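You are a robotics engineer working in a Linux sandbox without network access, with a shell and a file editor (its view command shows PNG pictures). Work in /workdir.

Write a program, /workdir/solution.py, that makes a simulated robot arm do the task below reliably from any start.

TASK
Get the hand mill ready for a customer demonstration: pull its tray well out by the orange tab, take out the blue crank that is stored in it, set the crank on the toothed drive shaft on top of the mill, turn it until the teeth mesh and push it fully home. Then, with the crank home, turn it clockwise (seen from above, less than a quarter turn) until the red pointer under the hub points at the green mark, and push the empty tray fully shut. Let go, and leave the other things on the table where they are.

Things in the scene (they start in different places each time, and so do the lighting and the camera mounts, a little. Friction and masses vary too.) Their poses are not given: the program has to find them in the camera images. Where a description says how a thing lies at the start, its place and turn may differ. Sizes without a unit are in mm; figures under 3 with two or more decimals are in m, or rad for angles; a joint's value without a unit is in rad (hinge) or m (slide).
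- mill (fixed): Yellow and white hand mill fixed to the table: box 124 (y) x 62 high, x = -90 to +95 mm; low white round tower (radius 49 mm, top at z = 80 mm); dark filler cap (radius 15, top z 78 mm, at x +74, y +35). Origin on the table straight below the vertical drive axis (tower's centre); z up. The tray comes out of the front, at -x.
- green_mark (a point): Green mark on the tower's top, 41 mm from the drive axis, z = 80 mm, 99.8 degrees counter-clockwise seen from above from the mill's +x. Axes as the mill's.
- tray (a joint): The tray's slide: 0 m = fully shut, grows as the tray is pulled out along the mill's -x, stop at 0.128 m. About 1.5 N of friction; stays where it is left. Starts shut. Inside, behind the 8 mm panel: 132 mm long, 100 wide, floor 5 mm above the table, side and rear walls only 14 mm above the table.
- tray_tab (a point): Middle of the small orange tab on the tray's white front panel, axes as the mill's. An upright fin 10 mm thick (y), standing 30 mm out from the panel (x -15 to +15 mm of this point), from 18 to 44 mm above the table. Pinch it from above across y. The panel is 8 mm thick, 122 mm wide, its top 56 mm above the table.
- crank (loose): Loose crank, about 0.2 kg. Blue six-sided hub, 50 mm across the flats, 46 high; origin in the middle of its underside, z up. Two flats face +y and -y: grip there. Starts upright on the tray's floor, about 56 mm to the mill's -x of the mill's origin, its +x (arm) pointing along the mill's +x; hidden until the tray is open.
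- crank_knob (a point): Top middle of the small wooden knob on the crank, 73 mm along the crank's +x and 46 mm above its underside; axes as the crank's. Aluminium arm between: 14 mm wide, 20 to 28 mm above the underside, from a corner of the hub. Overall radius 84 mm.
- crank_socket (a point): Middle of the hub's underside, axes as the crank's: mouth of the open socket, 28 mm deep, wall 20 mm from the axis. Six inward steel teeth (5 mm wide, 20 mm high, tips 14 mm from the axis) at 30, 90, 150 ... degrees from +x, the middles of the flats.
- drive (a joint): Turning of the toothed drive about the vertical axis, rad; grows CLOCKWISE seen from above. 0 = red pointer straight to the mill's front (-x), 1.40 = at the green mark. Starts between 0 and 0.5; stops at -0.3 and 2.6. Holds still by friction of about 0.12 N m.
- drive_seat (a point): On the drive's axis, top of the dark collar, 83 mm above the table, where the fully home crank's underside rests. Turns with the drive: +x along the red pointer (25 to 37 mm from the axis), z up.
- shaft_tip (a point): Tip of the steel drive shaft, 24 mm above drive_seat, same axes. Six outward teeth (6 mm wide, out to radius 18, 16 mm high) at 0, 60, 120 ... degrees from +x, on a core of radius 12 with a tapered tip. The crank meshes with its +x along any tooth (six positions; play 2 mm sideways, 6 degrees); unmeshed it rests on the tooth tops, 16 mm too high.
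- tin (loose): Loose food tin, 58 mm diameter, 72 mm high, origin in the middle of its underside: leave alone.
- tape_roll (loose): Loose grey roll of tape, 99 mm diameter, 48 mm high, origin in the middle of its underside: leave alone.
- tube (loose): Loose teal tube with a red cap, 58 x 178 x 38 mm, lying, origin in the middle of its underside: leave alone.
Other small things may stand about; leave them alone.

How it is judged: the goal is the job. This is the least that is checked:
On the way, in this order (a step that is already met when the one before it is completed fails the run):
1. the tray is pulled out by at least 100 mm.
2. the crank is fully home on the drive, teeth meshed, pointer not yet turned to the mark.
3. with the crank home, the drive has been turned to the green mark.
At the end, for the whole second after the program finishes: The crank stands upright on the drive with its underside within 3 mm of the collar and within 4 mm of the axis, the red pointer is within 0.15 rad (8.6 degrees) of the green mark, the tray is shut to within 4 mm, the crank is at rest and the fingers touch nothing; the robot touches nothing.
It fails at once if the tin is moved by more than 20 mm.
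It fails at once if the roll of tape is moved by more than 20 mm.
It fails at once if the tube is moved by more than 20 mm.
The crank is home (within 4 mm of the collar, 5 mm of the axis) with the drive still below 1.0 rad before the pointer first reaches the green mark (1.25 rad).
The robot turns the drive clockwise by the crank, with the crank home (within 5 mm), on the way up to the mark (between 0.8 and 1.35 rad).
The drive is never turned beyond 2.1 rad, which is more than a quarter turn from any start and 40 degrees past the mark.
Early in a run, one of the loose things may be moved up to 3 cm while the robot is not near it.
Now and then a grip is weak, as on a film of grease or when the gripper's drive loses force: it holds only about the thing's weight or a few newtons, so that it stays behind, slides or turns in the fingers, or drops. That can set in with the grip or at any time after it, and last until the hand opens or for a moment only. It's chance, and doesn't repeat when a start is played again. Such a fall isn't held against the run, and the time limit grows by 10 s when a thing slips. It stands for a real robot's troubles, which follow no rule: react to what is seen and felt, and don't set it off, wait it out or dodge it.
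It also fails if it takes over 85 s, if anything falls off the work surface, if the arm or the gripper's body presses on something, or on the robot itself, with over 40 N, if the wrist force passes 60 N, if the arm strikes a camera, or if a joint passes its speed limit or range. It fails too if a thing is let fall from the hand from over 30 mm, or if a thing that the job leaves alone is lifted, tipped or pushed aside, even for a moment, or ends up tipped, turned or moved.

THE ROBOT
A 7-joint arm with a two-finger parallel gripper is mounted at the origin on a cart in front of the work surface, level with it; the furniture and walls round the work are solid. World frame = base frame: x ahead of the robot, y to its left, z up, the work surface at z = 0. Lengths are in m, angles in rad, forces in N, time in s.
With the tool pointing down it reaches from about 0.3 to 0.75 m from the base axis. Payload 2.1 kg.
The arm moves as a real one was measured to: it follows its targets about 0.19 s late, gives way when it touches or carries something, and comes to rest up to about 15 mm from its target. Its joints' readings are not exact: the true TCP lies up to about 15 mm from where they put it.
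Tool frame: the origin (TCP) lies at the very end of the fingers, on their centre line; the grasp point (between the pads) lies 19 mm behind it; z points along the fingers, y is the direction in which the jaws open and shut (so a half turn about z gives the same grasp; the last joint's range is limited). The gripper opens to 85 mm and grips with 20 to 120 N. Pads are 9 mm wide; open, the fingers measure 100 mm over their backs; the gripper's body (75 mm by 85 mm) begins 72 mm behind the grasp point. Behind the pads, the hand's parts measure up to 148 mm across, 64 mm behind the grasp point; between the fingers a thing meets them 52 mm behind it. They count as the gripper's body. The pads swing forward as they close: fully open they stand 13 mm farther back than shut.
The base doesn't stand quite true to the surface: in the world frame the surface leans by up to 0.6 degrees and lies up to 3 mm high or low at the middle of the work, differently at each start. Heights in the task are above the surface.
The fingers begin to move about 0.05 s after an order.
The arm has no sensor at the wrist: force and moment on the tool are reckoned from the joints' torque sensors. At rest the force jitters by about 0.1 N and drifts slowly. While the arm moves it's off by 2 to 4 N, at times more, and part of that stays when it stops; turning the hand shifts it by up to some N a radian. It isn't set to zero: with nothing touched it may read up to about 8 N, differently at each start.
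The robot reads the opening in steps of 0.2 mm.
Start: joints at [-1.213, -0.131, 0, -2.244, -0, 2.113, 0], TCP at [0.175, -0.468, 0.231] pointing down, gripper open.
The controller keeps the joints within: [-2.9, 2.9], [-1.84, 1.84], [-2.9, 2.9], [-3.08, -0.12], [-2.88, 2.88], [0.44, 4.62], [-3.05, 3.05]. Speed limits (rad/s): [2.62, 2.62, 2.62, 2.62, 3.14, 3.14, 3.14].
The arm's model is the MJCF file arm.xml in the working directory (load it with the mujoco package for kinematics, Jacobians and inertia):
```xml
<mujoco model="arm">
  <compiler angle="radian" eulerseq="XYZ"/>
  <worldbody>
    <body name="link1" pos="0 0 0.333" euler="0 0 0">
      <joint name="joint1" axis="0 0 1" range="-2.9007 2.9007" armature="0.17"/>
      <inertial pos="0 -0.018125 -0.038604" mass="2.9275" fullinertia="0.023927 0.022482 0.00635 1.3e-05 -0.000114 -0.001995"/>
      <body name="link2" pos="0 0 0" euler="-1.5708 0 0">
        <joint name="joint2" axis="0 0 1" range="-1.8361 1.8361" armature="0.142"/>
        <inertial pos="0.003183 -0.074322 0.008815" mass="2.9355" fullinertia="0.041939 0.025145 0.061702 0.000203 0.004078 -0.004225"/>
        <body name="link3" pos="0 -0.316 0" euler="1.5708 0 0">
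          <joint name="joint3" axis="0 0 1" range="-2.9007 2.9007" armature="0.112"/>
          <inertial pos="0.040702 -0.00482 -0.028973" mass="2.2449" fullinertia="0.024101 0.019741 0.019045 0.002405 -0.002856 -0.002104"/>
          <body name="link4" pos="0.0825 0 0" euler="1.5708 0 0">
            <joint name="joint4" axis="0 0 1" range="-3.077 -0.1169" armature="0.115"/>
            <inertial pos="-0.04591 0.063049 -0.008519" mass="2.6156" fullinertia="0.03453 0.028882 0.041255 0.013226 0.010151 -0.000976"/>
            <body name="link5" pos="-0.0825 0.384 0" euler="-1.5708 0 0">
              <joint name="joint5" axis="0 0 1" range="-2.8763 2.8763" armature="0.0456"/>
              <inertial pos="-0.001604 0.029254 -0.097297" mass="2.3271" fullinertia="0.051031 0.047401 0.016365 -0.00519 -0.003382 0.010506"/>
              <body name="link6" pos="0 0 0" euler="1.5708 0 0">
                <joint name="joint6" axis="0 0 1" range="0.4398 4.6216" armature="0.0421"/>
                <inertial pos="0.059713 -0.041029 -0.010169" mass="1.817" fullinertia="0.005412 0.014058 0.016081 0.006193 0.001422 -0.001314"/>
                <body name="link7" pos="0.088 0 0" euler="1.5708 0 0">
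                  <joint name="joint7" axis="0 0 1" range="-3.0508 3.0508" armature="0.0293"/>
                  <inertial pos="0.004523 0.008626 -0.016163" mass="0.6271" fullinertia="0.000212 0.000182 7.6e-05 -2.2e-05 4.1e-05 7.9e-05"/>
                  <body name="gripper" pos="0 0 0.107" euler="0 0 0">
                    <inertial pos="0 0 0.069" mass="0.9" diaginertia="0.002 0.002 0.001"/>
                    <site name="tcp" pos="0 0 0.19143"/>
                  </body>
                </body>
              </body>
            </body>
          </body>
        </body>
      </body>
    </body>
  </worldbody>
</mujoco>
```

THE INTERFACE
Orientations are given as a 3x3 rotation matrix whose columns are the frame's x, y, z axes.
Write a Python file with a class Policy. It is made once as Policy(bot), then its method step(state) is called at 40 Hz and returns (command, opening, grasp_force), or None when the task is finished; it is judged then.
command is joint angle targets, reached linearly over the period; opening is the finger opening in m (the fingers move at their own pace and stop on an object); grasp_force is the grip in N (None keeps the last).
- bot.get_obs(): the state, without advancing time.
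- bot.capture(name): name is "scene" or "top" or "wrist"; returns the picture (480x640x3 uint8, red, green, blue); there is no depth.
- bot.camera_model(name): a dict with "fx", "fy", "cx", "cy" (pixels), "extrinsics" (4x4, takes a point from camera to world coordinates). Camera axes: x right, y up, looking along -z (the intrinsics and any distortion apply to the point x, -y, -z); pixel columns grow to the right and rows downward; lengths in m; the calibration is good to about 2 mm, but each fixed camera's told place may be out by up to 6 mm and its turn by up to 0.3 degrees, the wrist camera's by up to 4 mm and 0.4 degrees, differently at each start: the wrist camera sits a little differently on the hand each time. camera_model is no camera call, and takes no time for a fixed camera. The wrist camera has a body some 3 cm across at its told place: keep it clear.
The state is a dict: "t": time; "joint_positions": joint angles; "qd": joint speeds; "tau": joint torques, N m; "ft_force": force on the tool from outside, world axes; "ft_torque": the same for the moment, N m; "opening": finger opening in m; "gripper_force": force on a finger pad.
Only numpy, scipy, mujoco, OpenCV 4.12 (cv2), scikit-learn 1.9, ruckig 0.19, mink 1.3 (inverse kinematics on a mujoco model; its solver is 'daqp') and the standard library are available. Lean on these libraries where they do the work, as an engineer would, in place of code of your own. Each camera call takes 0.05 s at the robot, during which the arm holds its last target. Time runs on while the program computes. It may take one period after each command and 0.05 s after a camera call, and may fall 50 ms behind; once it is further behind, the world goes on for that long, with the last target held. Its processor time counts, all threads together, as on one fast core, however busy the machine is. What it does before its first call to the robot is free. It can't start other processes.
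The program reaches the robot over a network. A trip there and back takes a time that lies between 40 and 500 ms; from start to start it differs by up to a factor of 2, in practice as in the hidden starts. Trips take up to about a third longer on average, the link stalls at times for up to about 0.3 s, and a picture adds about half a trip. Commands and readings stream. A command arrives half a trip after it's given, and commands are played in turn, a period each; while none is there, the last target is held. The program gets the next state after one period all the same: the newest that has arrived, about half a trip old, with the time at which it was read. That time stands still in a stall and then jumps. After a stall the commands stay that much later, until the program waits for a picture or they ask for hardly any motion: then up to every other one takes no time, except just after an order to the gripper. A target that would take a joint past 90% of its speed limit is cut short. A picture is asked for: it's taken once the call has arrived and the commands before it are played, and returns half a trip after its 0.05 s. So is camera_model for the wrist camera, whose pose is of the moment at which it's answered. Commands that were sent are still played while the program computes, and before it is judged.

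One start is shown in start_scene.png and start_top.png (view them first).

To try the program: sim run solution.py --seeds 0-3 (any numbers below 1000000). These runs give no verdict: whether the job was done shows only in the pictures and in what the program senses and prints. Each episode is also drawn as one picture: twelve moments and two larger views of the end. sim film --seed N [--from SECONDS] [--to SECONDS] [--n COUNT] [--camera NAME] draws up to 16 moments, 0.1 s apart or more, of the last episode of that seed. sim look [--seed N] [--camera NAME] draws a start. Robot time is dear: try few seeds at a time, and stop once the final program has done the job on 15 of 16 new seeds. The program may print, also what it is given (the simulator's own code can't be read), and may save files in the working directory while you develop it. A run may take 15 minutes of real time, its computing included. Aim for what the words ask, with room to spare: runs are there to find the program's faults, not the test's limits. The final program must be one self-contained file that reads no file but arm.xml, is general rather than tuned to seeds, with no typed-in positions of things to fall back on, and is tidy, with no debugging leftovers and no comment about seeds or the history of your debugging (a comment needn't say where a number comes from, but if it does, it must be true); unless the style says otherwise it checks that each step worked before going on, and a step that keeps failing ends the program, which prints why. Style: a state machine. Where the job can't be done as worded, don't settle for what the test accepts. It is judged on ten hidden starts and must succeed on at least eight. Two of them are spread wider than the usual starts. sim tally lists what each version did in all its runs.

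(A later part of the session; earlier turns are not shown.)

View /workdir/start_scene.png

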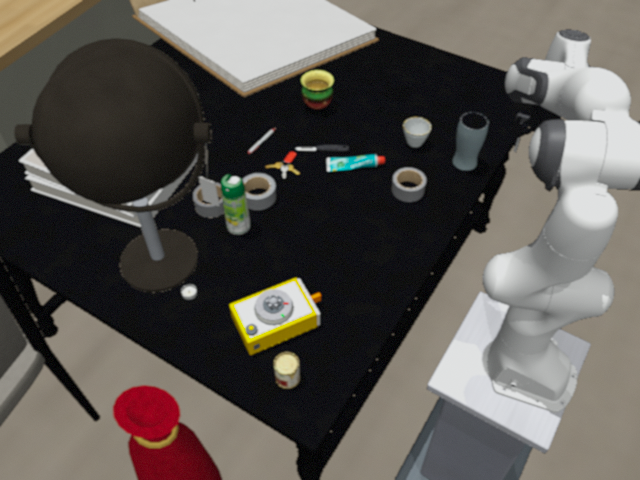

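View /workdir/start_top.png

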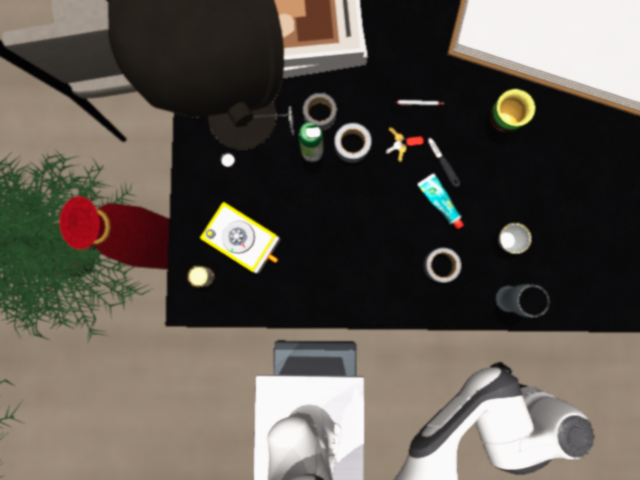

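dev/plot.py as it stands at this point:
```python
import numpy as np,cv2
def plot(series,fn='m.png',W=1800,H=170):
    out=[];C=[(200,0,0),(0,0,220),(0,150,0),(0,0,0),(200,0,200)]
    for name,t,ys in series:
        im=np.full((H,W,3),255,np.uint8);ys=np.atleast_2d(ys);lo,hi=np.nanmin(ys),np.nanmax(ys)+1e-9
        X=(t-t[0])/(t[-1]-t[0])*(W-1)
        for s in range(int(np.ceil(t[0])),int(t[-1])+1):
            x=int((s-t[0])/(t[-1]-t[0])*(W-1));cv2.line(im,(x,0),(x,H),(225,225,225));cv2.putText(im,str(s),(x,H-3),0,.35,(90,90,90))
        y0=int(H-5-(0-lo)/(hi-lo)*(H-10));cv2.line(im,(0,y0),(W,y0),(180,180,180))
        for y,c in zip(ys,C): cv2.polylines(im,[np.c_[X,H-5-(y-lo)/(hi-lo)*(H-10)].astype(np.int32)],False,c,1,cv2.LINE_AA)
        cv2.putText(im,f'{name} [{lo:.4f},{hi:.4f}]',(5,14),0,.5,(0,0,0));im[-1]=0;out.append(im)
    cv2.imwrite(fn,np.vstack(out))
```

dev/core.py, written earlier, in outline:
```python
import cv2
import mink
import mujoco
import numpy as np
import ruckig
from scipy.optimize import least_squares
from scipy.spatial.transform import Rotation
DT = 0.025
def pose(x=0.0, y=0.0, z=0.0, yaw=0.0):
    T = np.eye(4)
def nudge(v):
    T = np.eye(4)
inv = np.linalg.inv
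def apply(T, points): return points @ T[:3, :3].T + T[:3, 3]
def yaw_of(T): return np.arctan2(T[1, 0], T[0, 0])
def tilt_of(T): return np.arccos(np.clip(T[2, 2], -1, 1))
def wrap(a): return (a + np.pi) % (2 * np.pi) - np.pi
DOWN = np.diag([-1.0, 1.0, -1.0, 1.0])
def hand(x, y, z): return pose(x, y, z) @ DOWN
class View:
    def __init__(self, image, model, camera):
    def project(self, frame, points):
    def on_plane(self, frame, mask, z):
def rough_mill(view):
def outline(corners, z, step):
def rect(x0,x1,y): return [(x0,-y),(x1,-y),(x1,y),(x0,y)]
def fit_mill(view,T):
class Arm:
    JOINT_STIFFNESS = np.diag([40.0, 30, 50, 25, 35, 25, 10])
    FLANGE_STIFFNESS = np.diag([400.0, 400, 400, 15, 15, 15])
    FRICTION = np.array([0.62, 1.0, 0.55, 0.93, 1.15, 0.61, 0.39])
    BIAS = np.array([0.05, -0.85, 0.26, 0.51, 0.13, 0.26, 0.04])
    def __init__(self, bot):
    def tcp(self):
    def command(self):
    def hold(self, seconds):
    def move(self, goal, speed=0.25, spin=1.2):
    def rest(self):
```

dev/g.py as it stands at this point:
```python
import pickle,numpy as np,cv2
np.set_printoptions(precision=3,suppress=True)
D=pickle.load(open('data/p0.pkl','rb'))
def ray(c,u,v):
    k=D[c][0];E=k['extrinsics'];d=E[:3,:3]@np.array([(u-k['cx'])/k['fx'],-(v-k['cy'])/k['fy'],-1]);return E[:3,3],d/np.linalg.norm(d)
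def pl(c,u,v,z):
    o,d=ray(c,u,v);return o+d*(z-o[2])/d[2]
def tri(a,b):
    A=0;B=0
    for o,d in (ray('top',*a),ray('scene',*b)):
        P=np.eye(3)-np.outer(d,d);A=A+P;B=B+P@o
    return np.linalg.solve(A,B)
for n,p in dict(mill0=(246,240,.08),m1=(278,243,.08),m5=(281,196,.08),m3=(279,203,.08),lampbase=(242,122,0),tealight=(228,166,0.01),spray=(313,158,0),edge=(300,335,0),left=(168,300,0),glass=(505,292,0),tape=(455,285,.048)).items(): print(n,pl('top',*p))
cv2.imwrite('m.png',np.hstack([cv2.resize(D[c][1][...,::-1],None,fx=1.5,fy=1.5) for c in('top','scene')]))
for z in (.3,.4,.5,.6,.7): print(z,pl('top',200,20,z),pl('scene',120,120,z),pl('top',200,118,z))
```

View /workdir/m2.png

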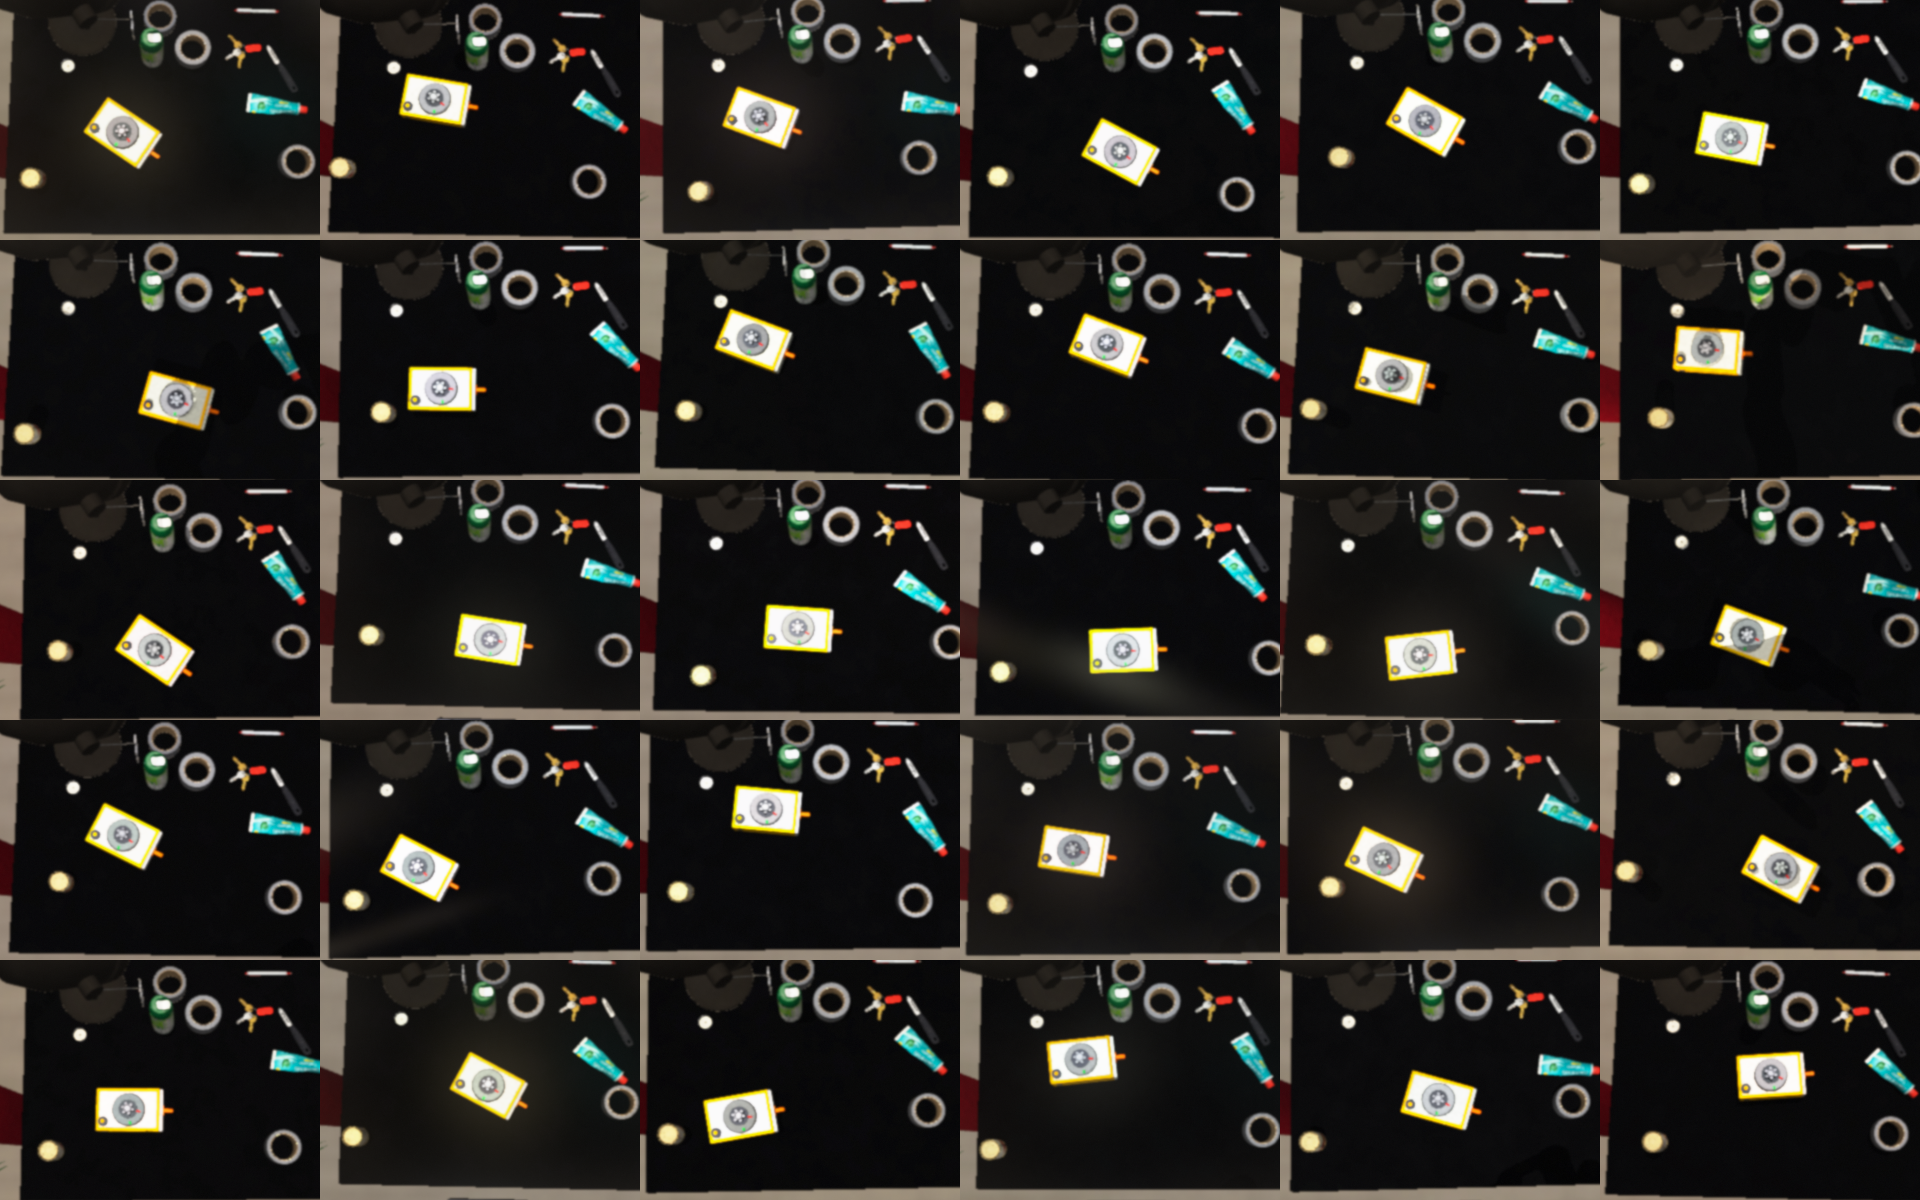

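```bash
cd /workdir; cat > dev/tr.py <<'E'
import pickle,numpy as np,sys
sys.path.insert(0,'dev');from plot import plot
from core import *
np.set_printoptions(precision=2,suppress=True,linewidth=170)
log,pics=pickle.load(open(sys.argv[1],'rb'))
m=mujoco.MjModel.from_xml_path('arm.xml');c=mink.Configuration(m)
t=np.array([l[0]['t'] for l in log]);q=np.array([l[0]['joint_positions'] for l in log]);qd=np.array([l[0]['qd'] for l in log]);qc=np.array([l[1][0] for l in log]);qp=np.array([l[2] for l in log])
R=[[[],[]] for j in range(7)];last=0
for i in range(30,len(t)):
    if t[i]-t[i-1]>.13 and np.abs(qc[i-1]-qc[i-12]).max()<1e-4 and i-last>5:
        c.update(q[i]);J=c.get_frame_jacobian('gripper','body');tau=(Arm.JOINT_STIFFNESS+J.T@Arm.FLANGE_STIFFNESS@J)@(qc[i-1]-q[i])
        if log[i][0]['gripper_force']>60: tau+=J[2]*2
        dq=q[i]-q[i-12]
        if not 30<log[i][0]['gripper_force']<60:
          for j in range(7):
            if abs(dq[j])>.002: R[j][int(dq[j]>0)].append(tau[j])
        last=i
for j in range(7): print(j+1,Arm.BIAS[j]-Arm.FRICTION[j],np.array(R[j][0]),Arm.BIAS[j]+Arm.FRICTION[j],np.array(R[j][1]))
s=t>3
plot([(f'j{i+1}',t[s],[q[s,i],qp[s,i],qc[s,i]]) for i in range(6)]+[('F',t[s],np.array([l[0]['ft_force'] for l in log])[s].T)],H=220)
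E
python dev/tr.py data/p3.pkl
python - <<'E'
import pickle,numpy as np,cv2
log,pics=pickle.load(open('data/p3.pkl','rb'))
cv2.imwrite('m2.png',np.hstack([cv2.resize(pics[i][1][60:400,200:380,::-1],None,fx=3.5,fy=3.5,interpolation=cv2.INTER_CUBIC) for i in (6,9,11)]))
E
```

View /workdir/m.png

View /workdir/m2.png

```text
1 -0.57 [-0.4] 0.67 [0.36]
2 -1.85 [] 0.15000000000000002 [-0.17  0.56 -0.07  0.59]
3 -0.29000000000000004 [-0.26] 0.81 []
4 -0.42000000000000004 [] 1.44 [1.53 1.18 1.35 1.18]
5 -1.02 [-1.1  -1.09] 1.2799999999999998 []
6 -0.35 [-0.39 -0.38 -0.41] 0.87 [0.72]
7 -0.35000000000000003 [-0.35 -0.39] 0.43 [0.41]
```

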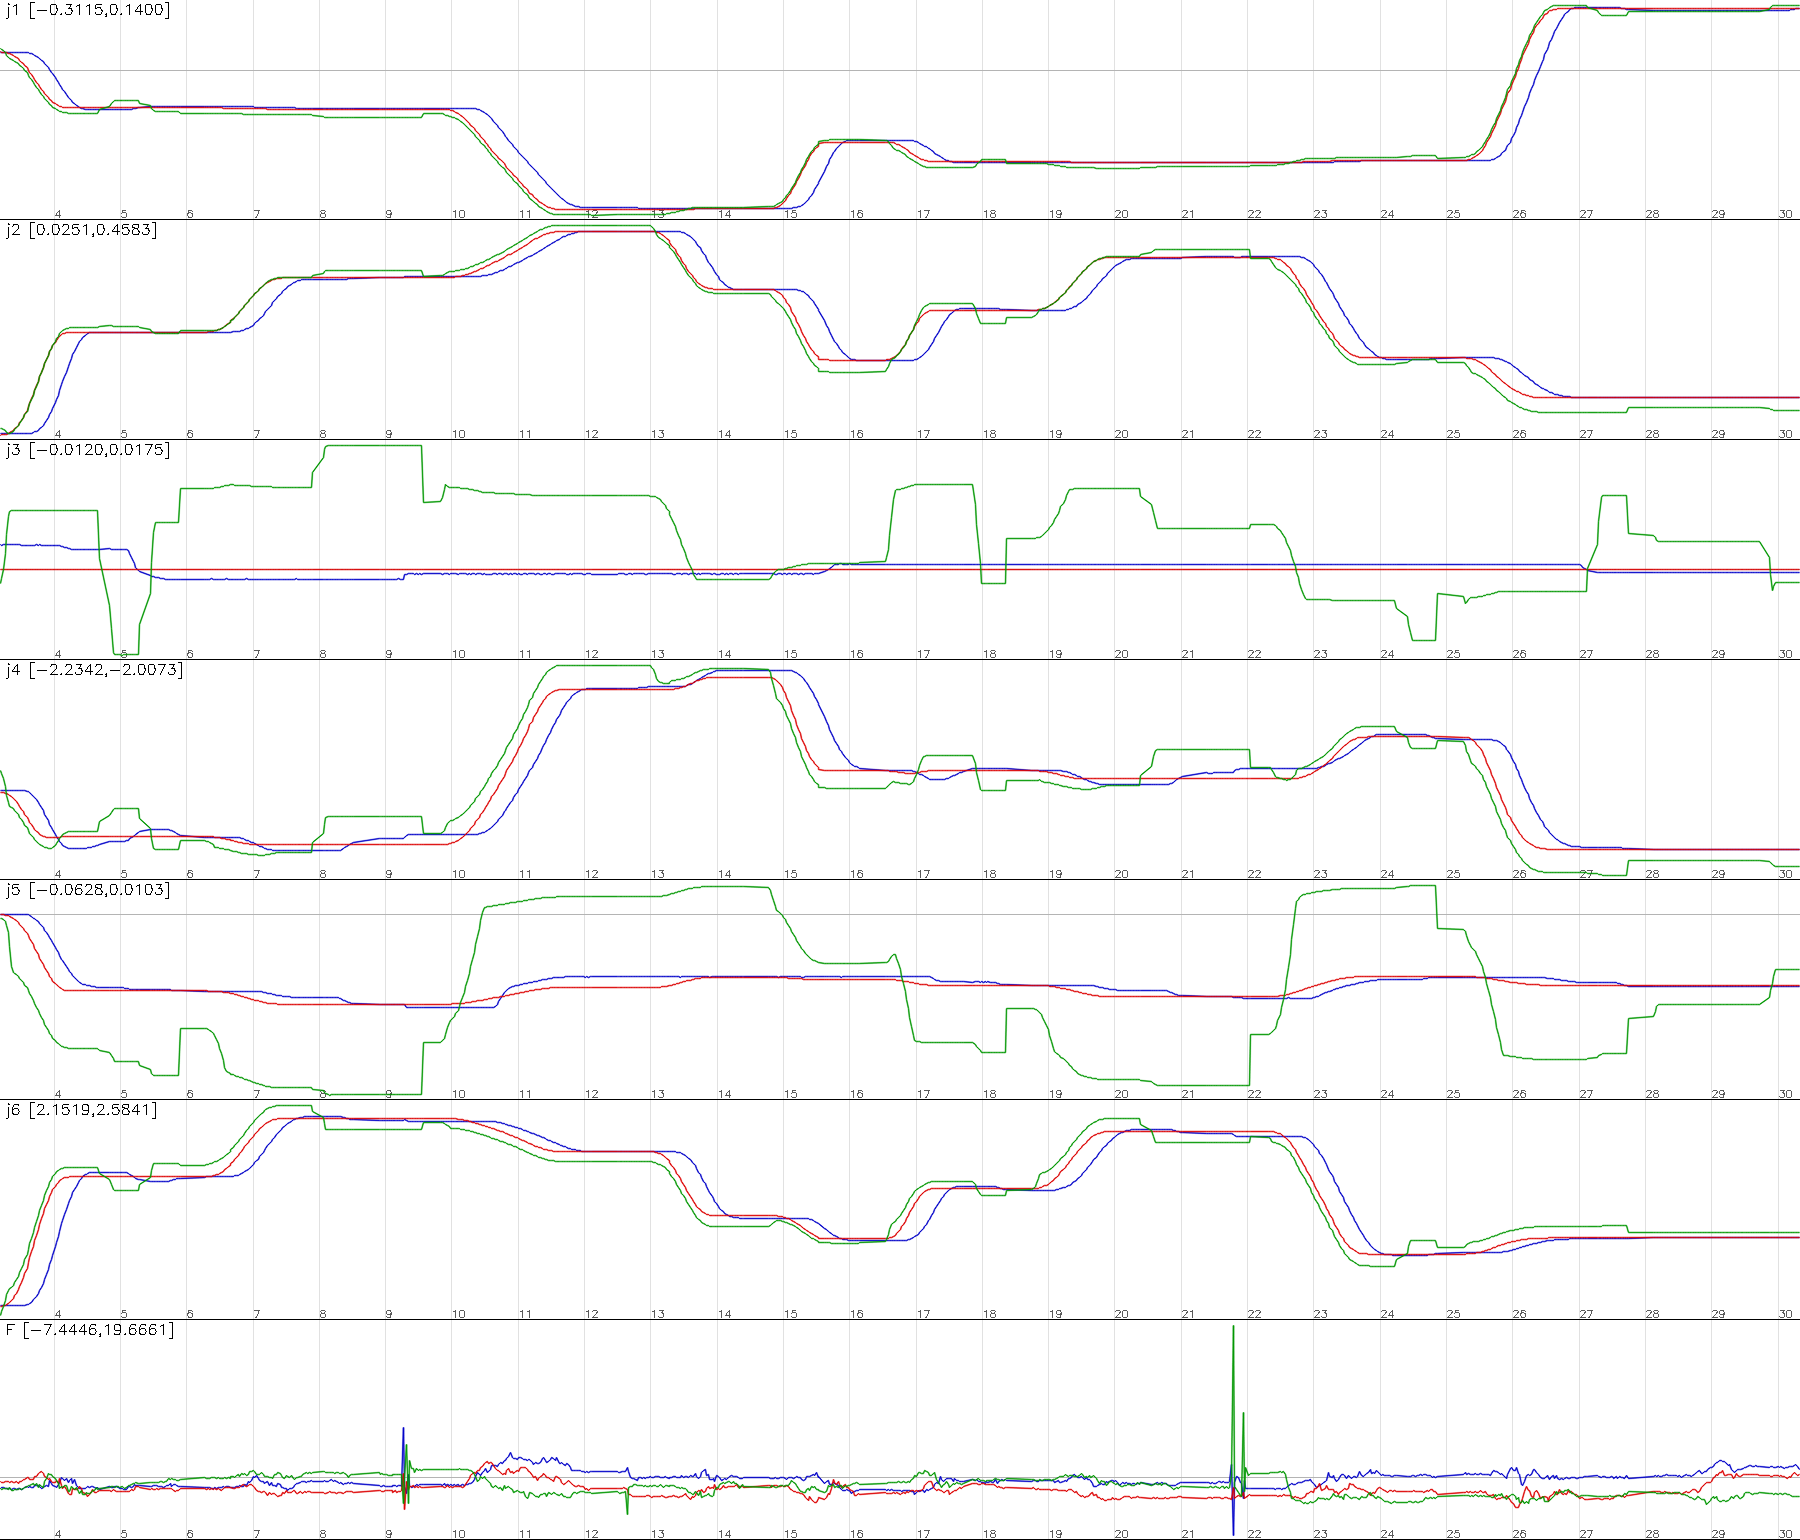

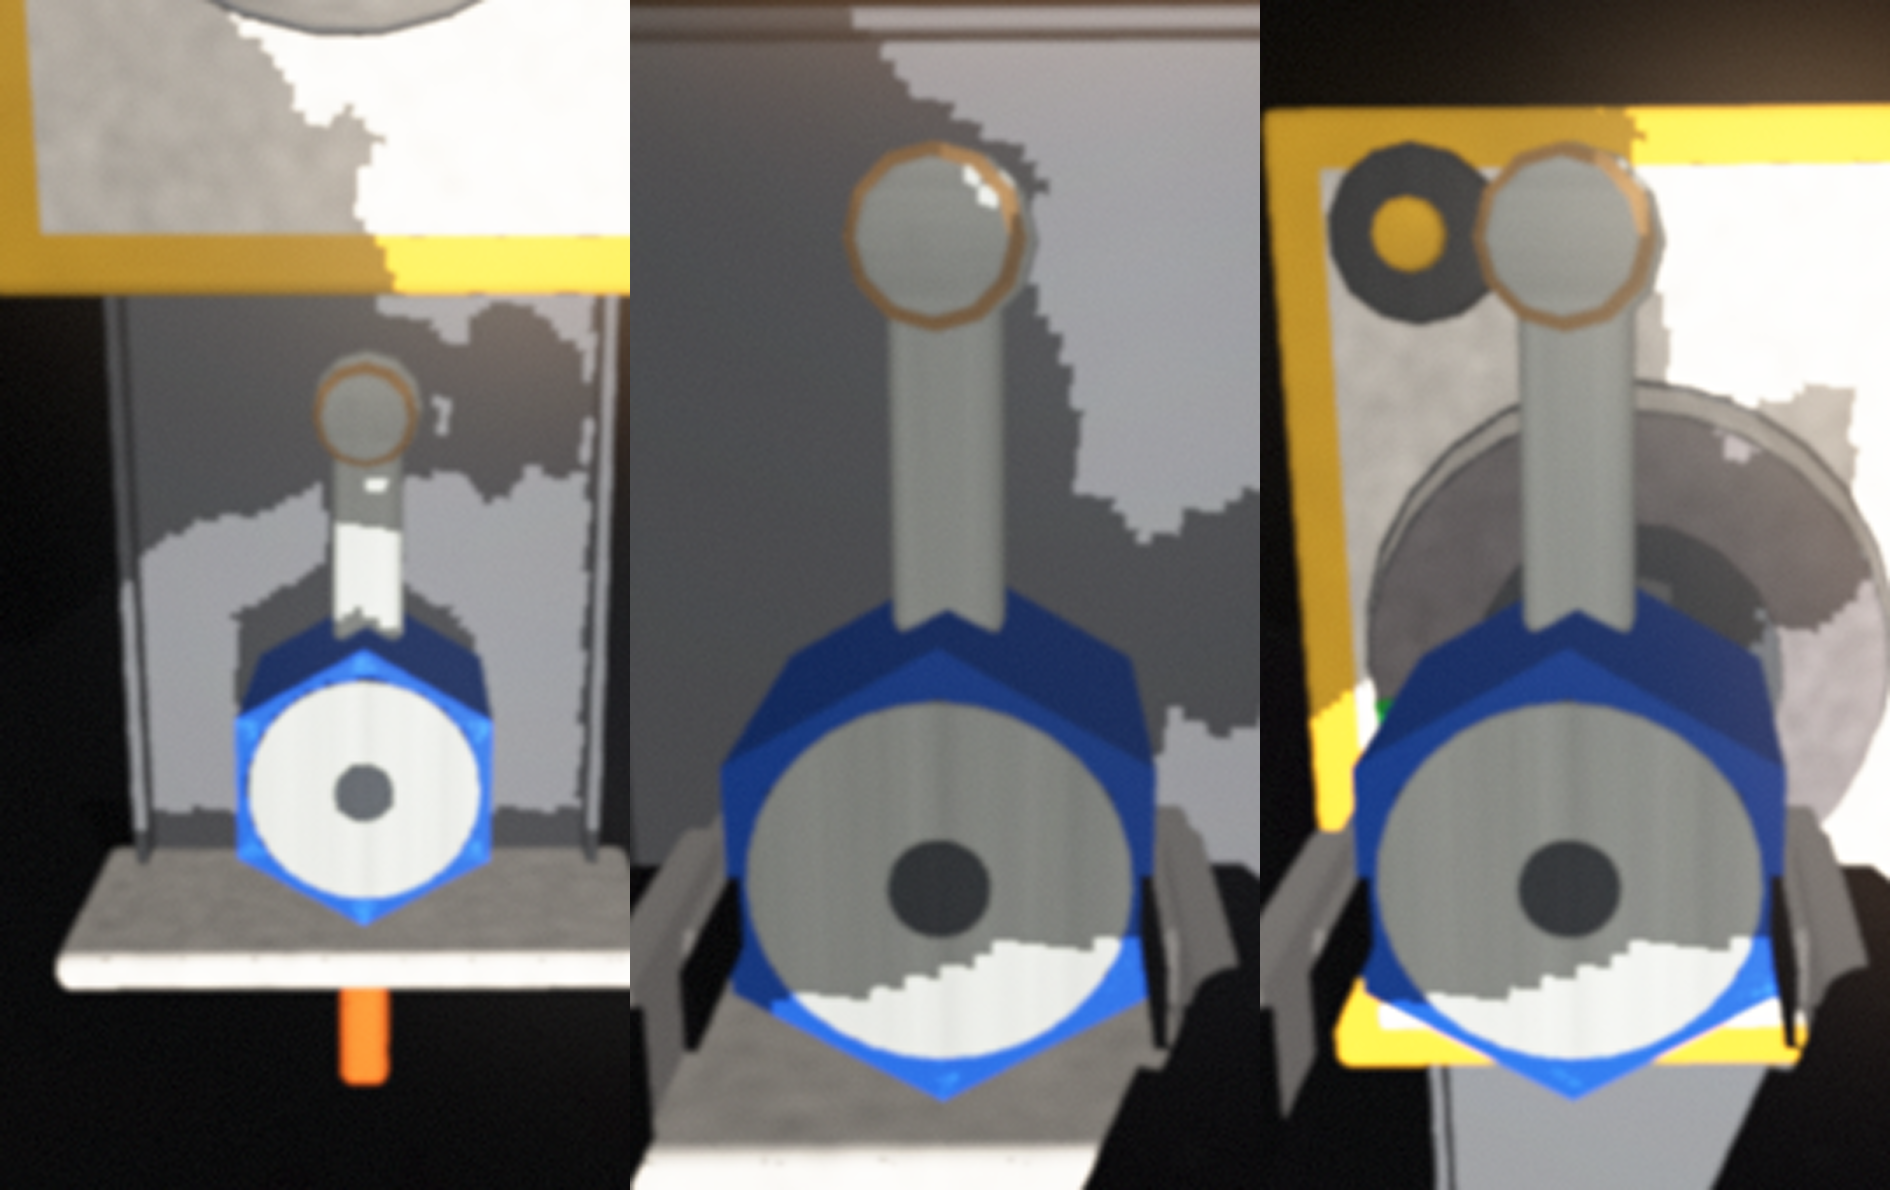

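```bash
cd /workdir; cat >> dev/g.py <<'E'
print('knob',tri((245,119),(187,127)),'tag',tri((293,125),(197,190)),'can top',tri((313,138),(221,176)))
# visual hull of the lamp's head from the two views
import itertools
def proj(c,P):
    k=D[c][0];E=k['extrinsics'];p=(P-E[:3,3])@E[:3,:3];return np.c_[k['cx']+k['fx']*p[:,0]/-p[:,2],k['cy']-k['fy']*p[:,1]/-p[:,2]]
G=np.array(list(itertools.product(np.arange(.6,1.1,.005),np.arange(-.05,.45,.005),np.arange(.25,.8,.01))))
mt=np.zeros((1000,1000),np.uint8);cv2.fillPoly(mt,[np.array([(112,-100),(113,40),(130,80),(160,108),(200,120),(245,130),(275,122),(290,65),(282,0),(260,-100)])+200],1)
ms=np.zeros((1000,1000),np.uint8);cv2.circle(ms,(303,322),88,1,-1);cv2.circle(ms,(387,327),10,1,-1)
a=np.clip(proj('top',G)+200,0,999).astype(int);b=np.clip(proj('scene',G)+200,0,999).astype(int)
H=G[(mt[a[:,1],a[:,0]]>0)&(ms[b[:,1],b[:,0]]>0)]
for z in np.arange(.3,.75,.05):
    h=H[abs(H[:,2]-z)<.006]
    if len(h): print(round(z,2),h[h[:,0].argmin()],[round(np.linalg.norm(h[:,:2]-p,axis=1).min(),3) for p in ((.72,.09),(.70,.16),(.72,.04))])
E
python dev/g.py | tail -12
```

```text
0.6 [0.919 0.196 0.6  ] [0.787 0.267 0.6  ] [0.734 0.191 0.6  ]
0.7 [0.858 0.168 0.7  ] [0.685 0.344 0.7  ] [0.696 0.163 0.7  ]
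knob [0.77  0.127 0.484] tag [0.874 0.05  0.16 ] can top [ 0.83  -0.005  0.185]
0.3 [0.84 0.15 0.3 ] [np.float64(0.13), np.float64(0.14), np.float64(0.142)]
0.35 [0.805 0.155 0.35 ] [np.float64(0.1), np.float64(0.105), np.float64(0.119)]
0.4 [0.785 0.135 0.4  ] [np.float64(0.074), np.float64(0.085), np.float64(0.092)]
0.45 [0.765 0.135 0.45 ] [np.float64(0.054), np.float64(0.07), np.float64(0.072)]
0.5 [0.75  0.115 0.5  ] [np.float64(0.039), np.float64(0.052), np.float64(0.078)]
0.55 [0.735 0.135 0.55 ] [np.float64(0.042), np.float64(0.038), np.float64(0.078)]
0.6 [0.72 0.15 0.6 ] [np.float64(0.046), np.float64(0.022), np.float64(0.086)]
0.65 [0.71  0.165 0.65 ] [np.float64(0.06), np.float64(0.011), np.float64(0.103)]
0.7 [0.7  0.19 0.7 ] [np.float64(0.082), np.float64(0.025), np.float64(0.131)]
```

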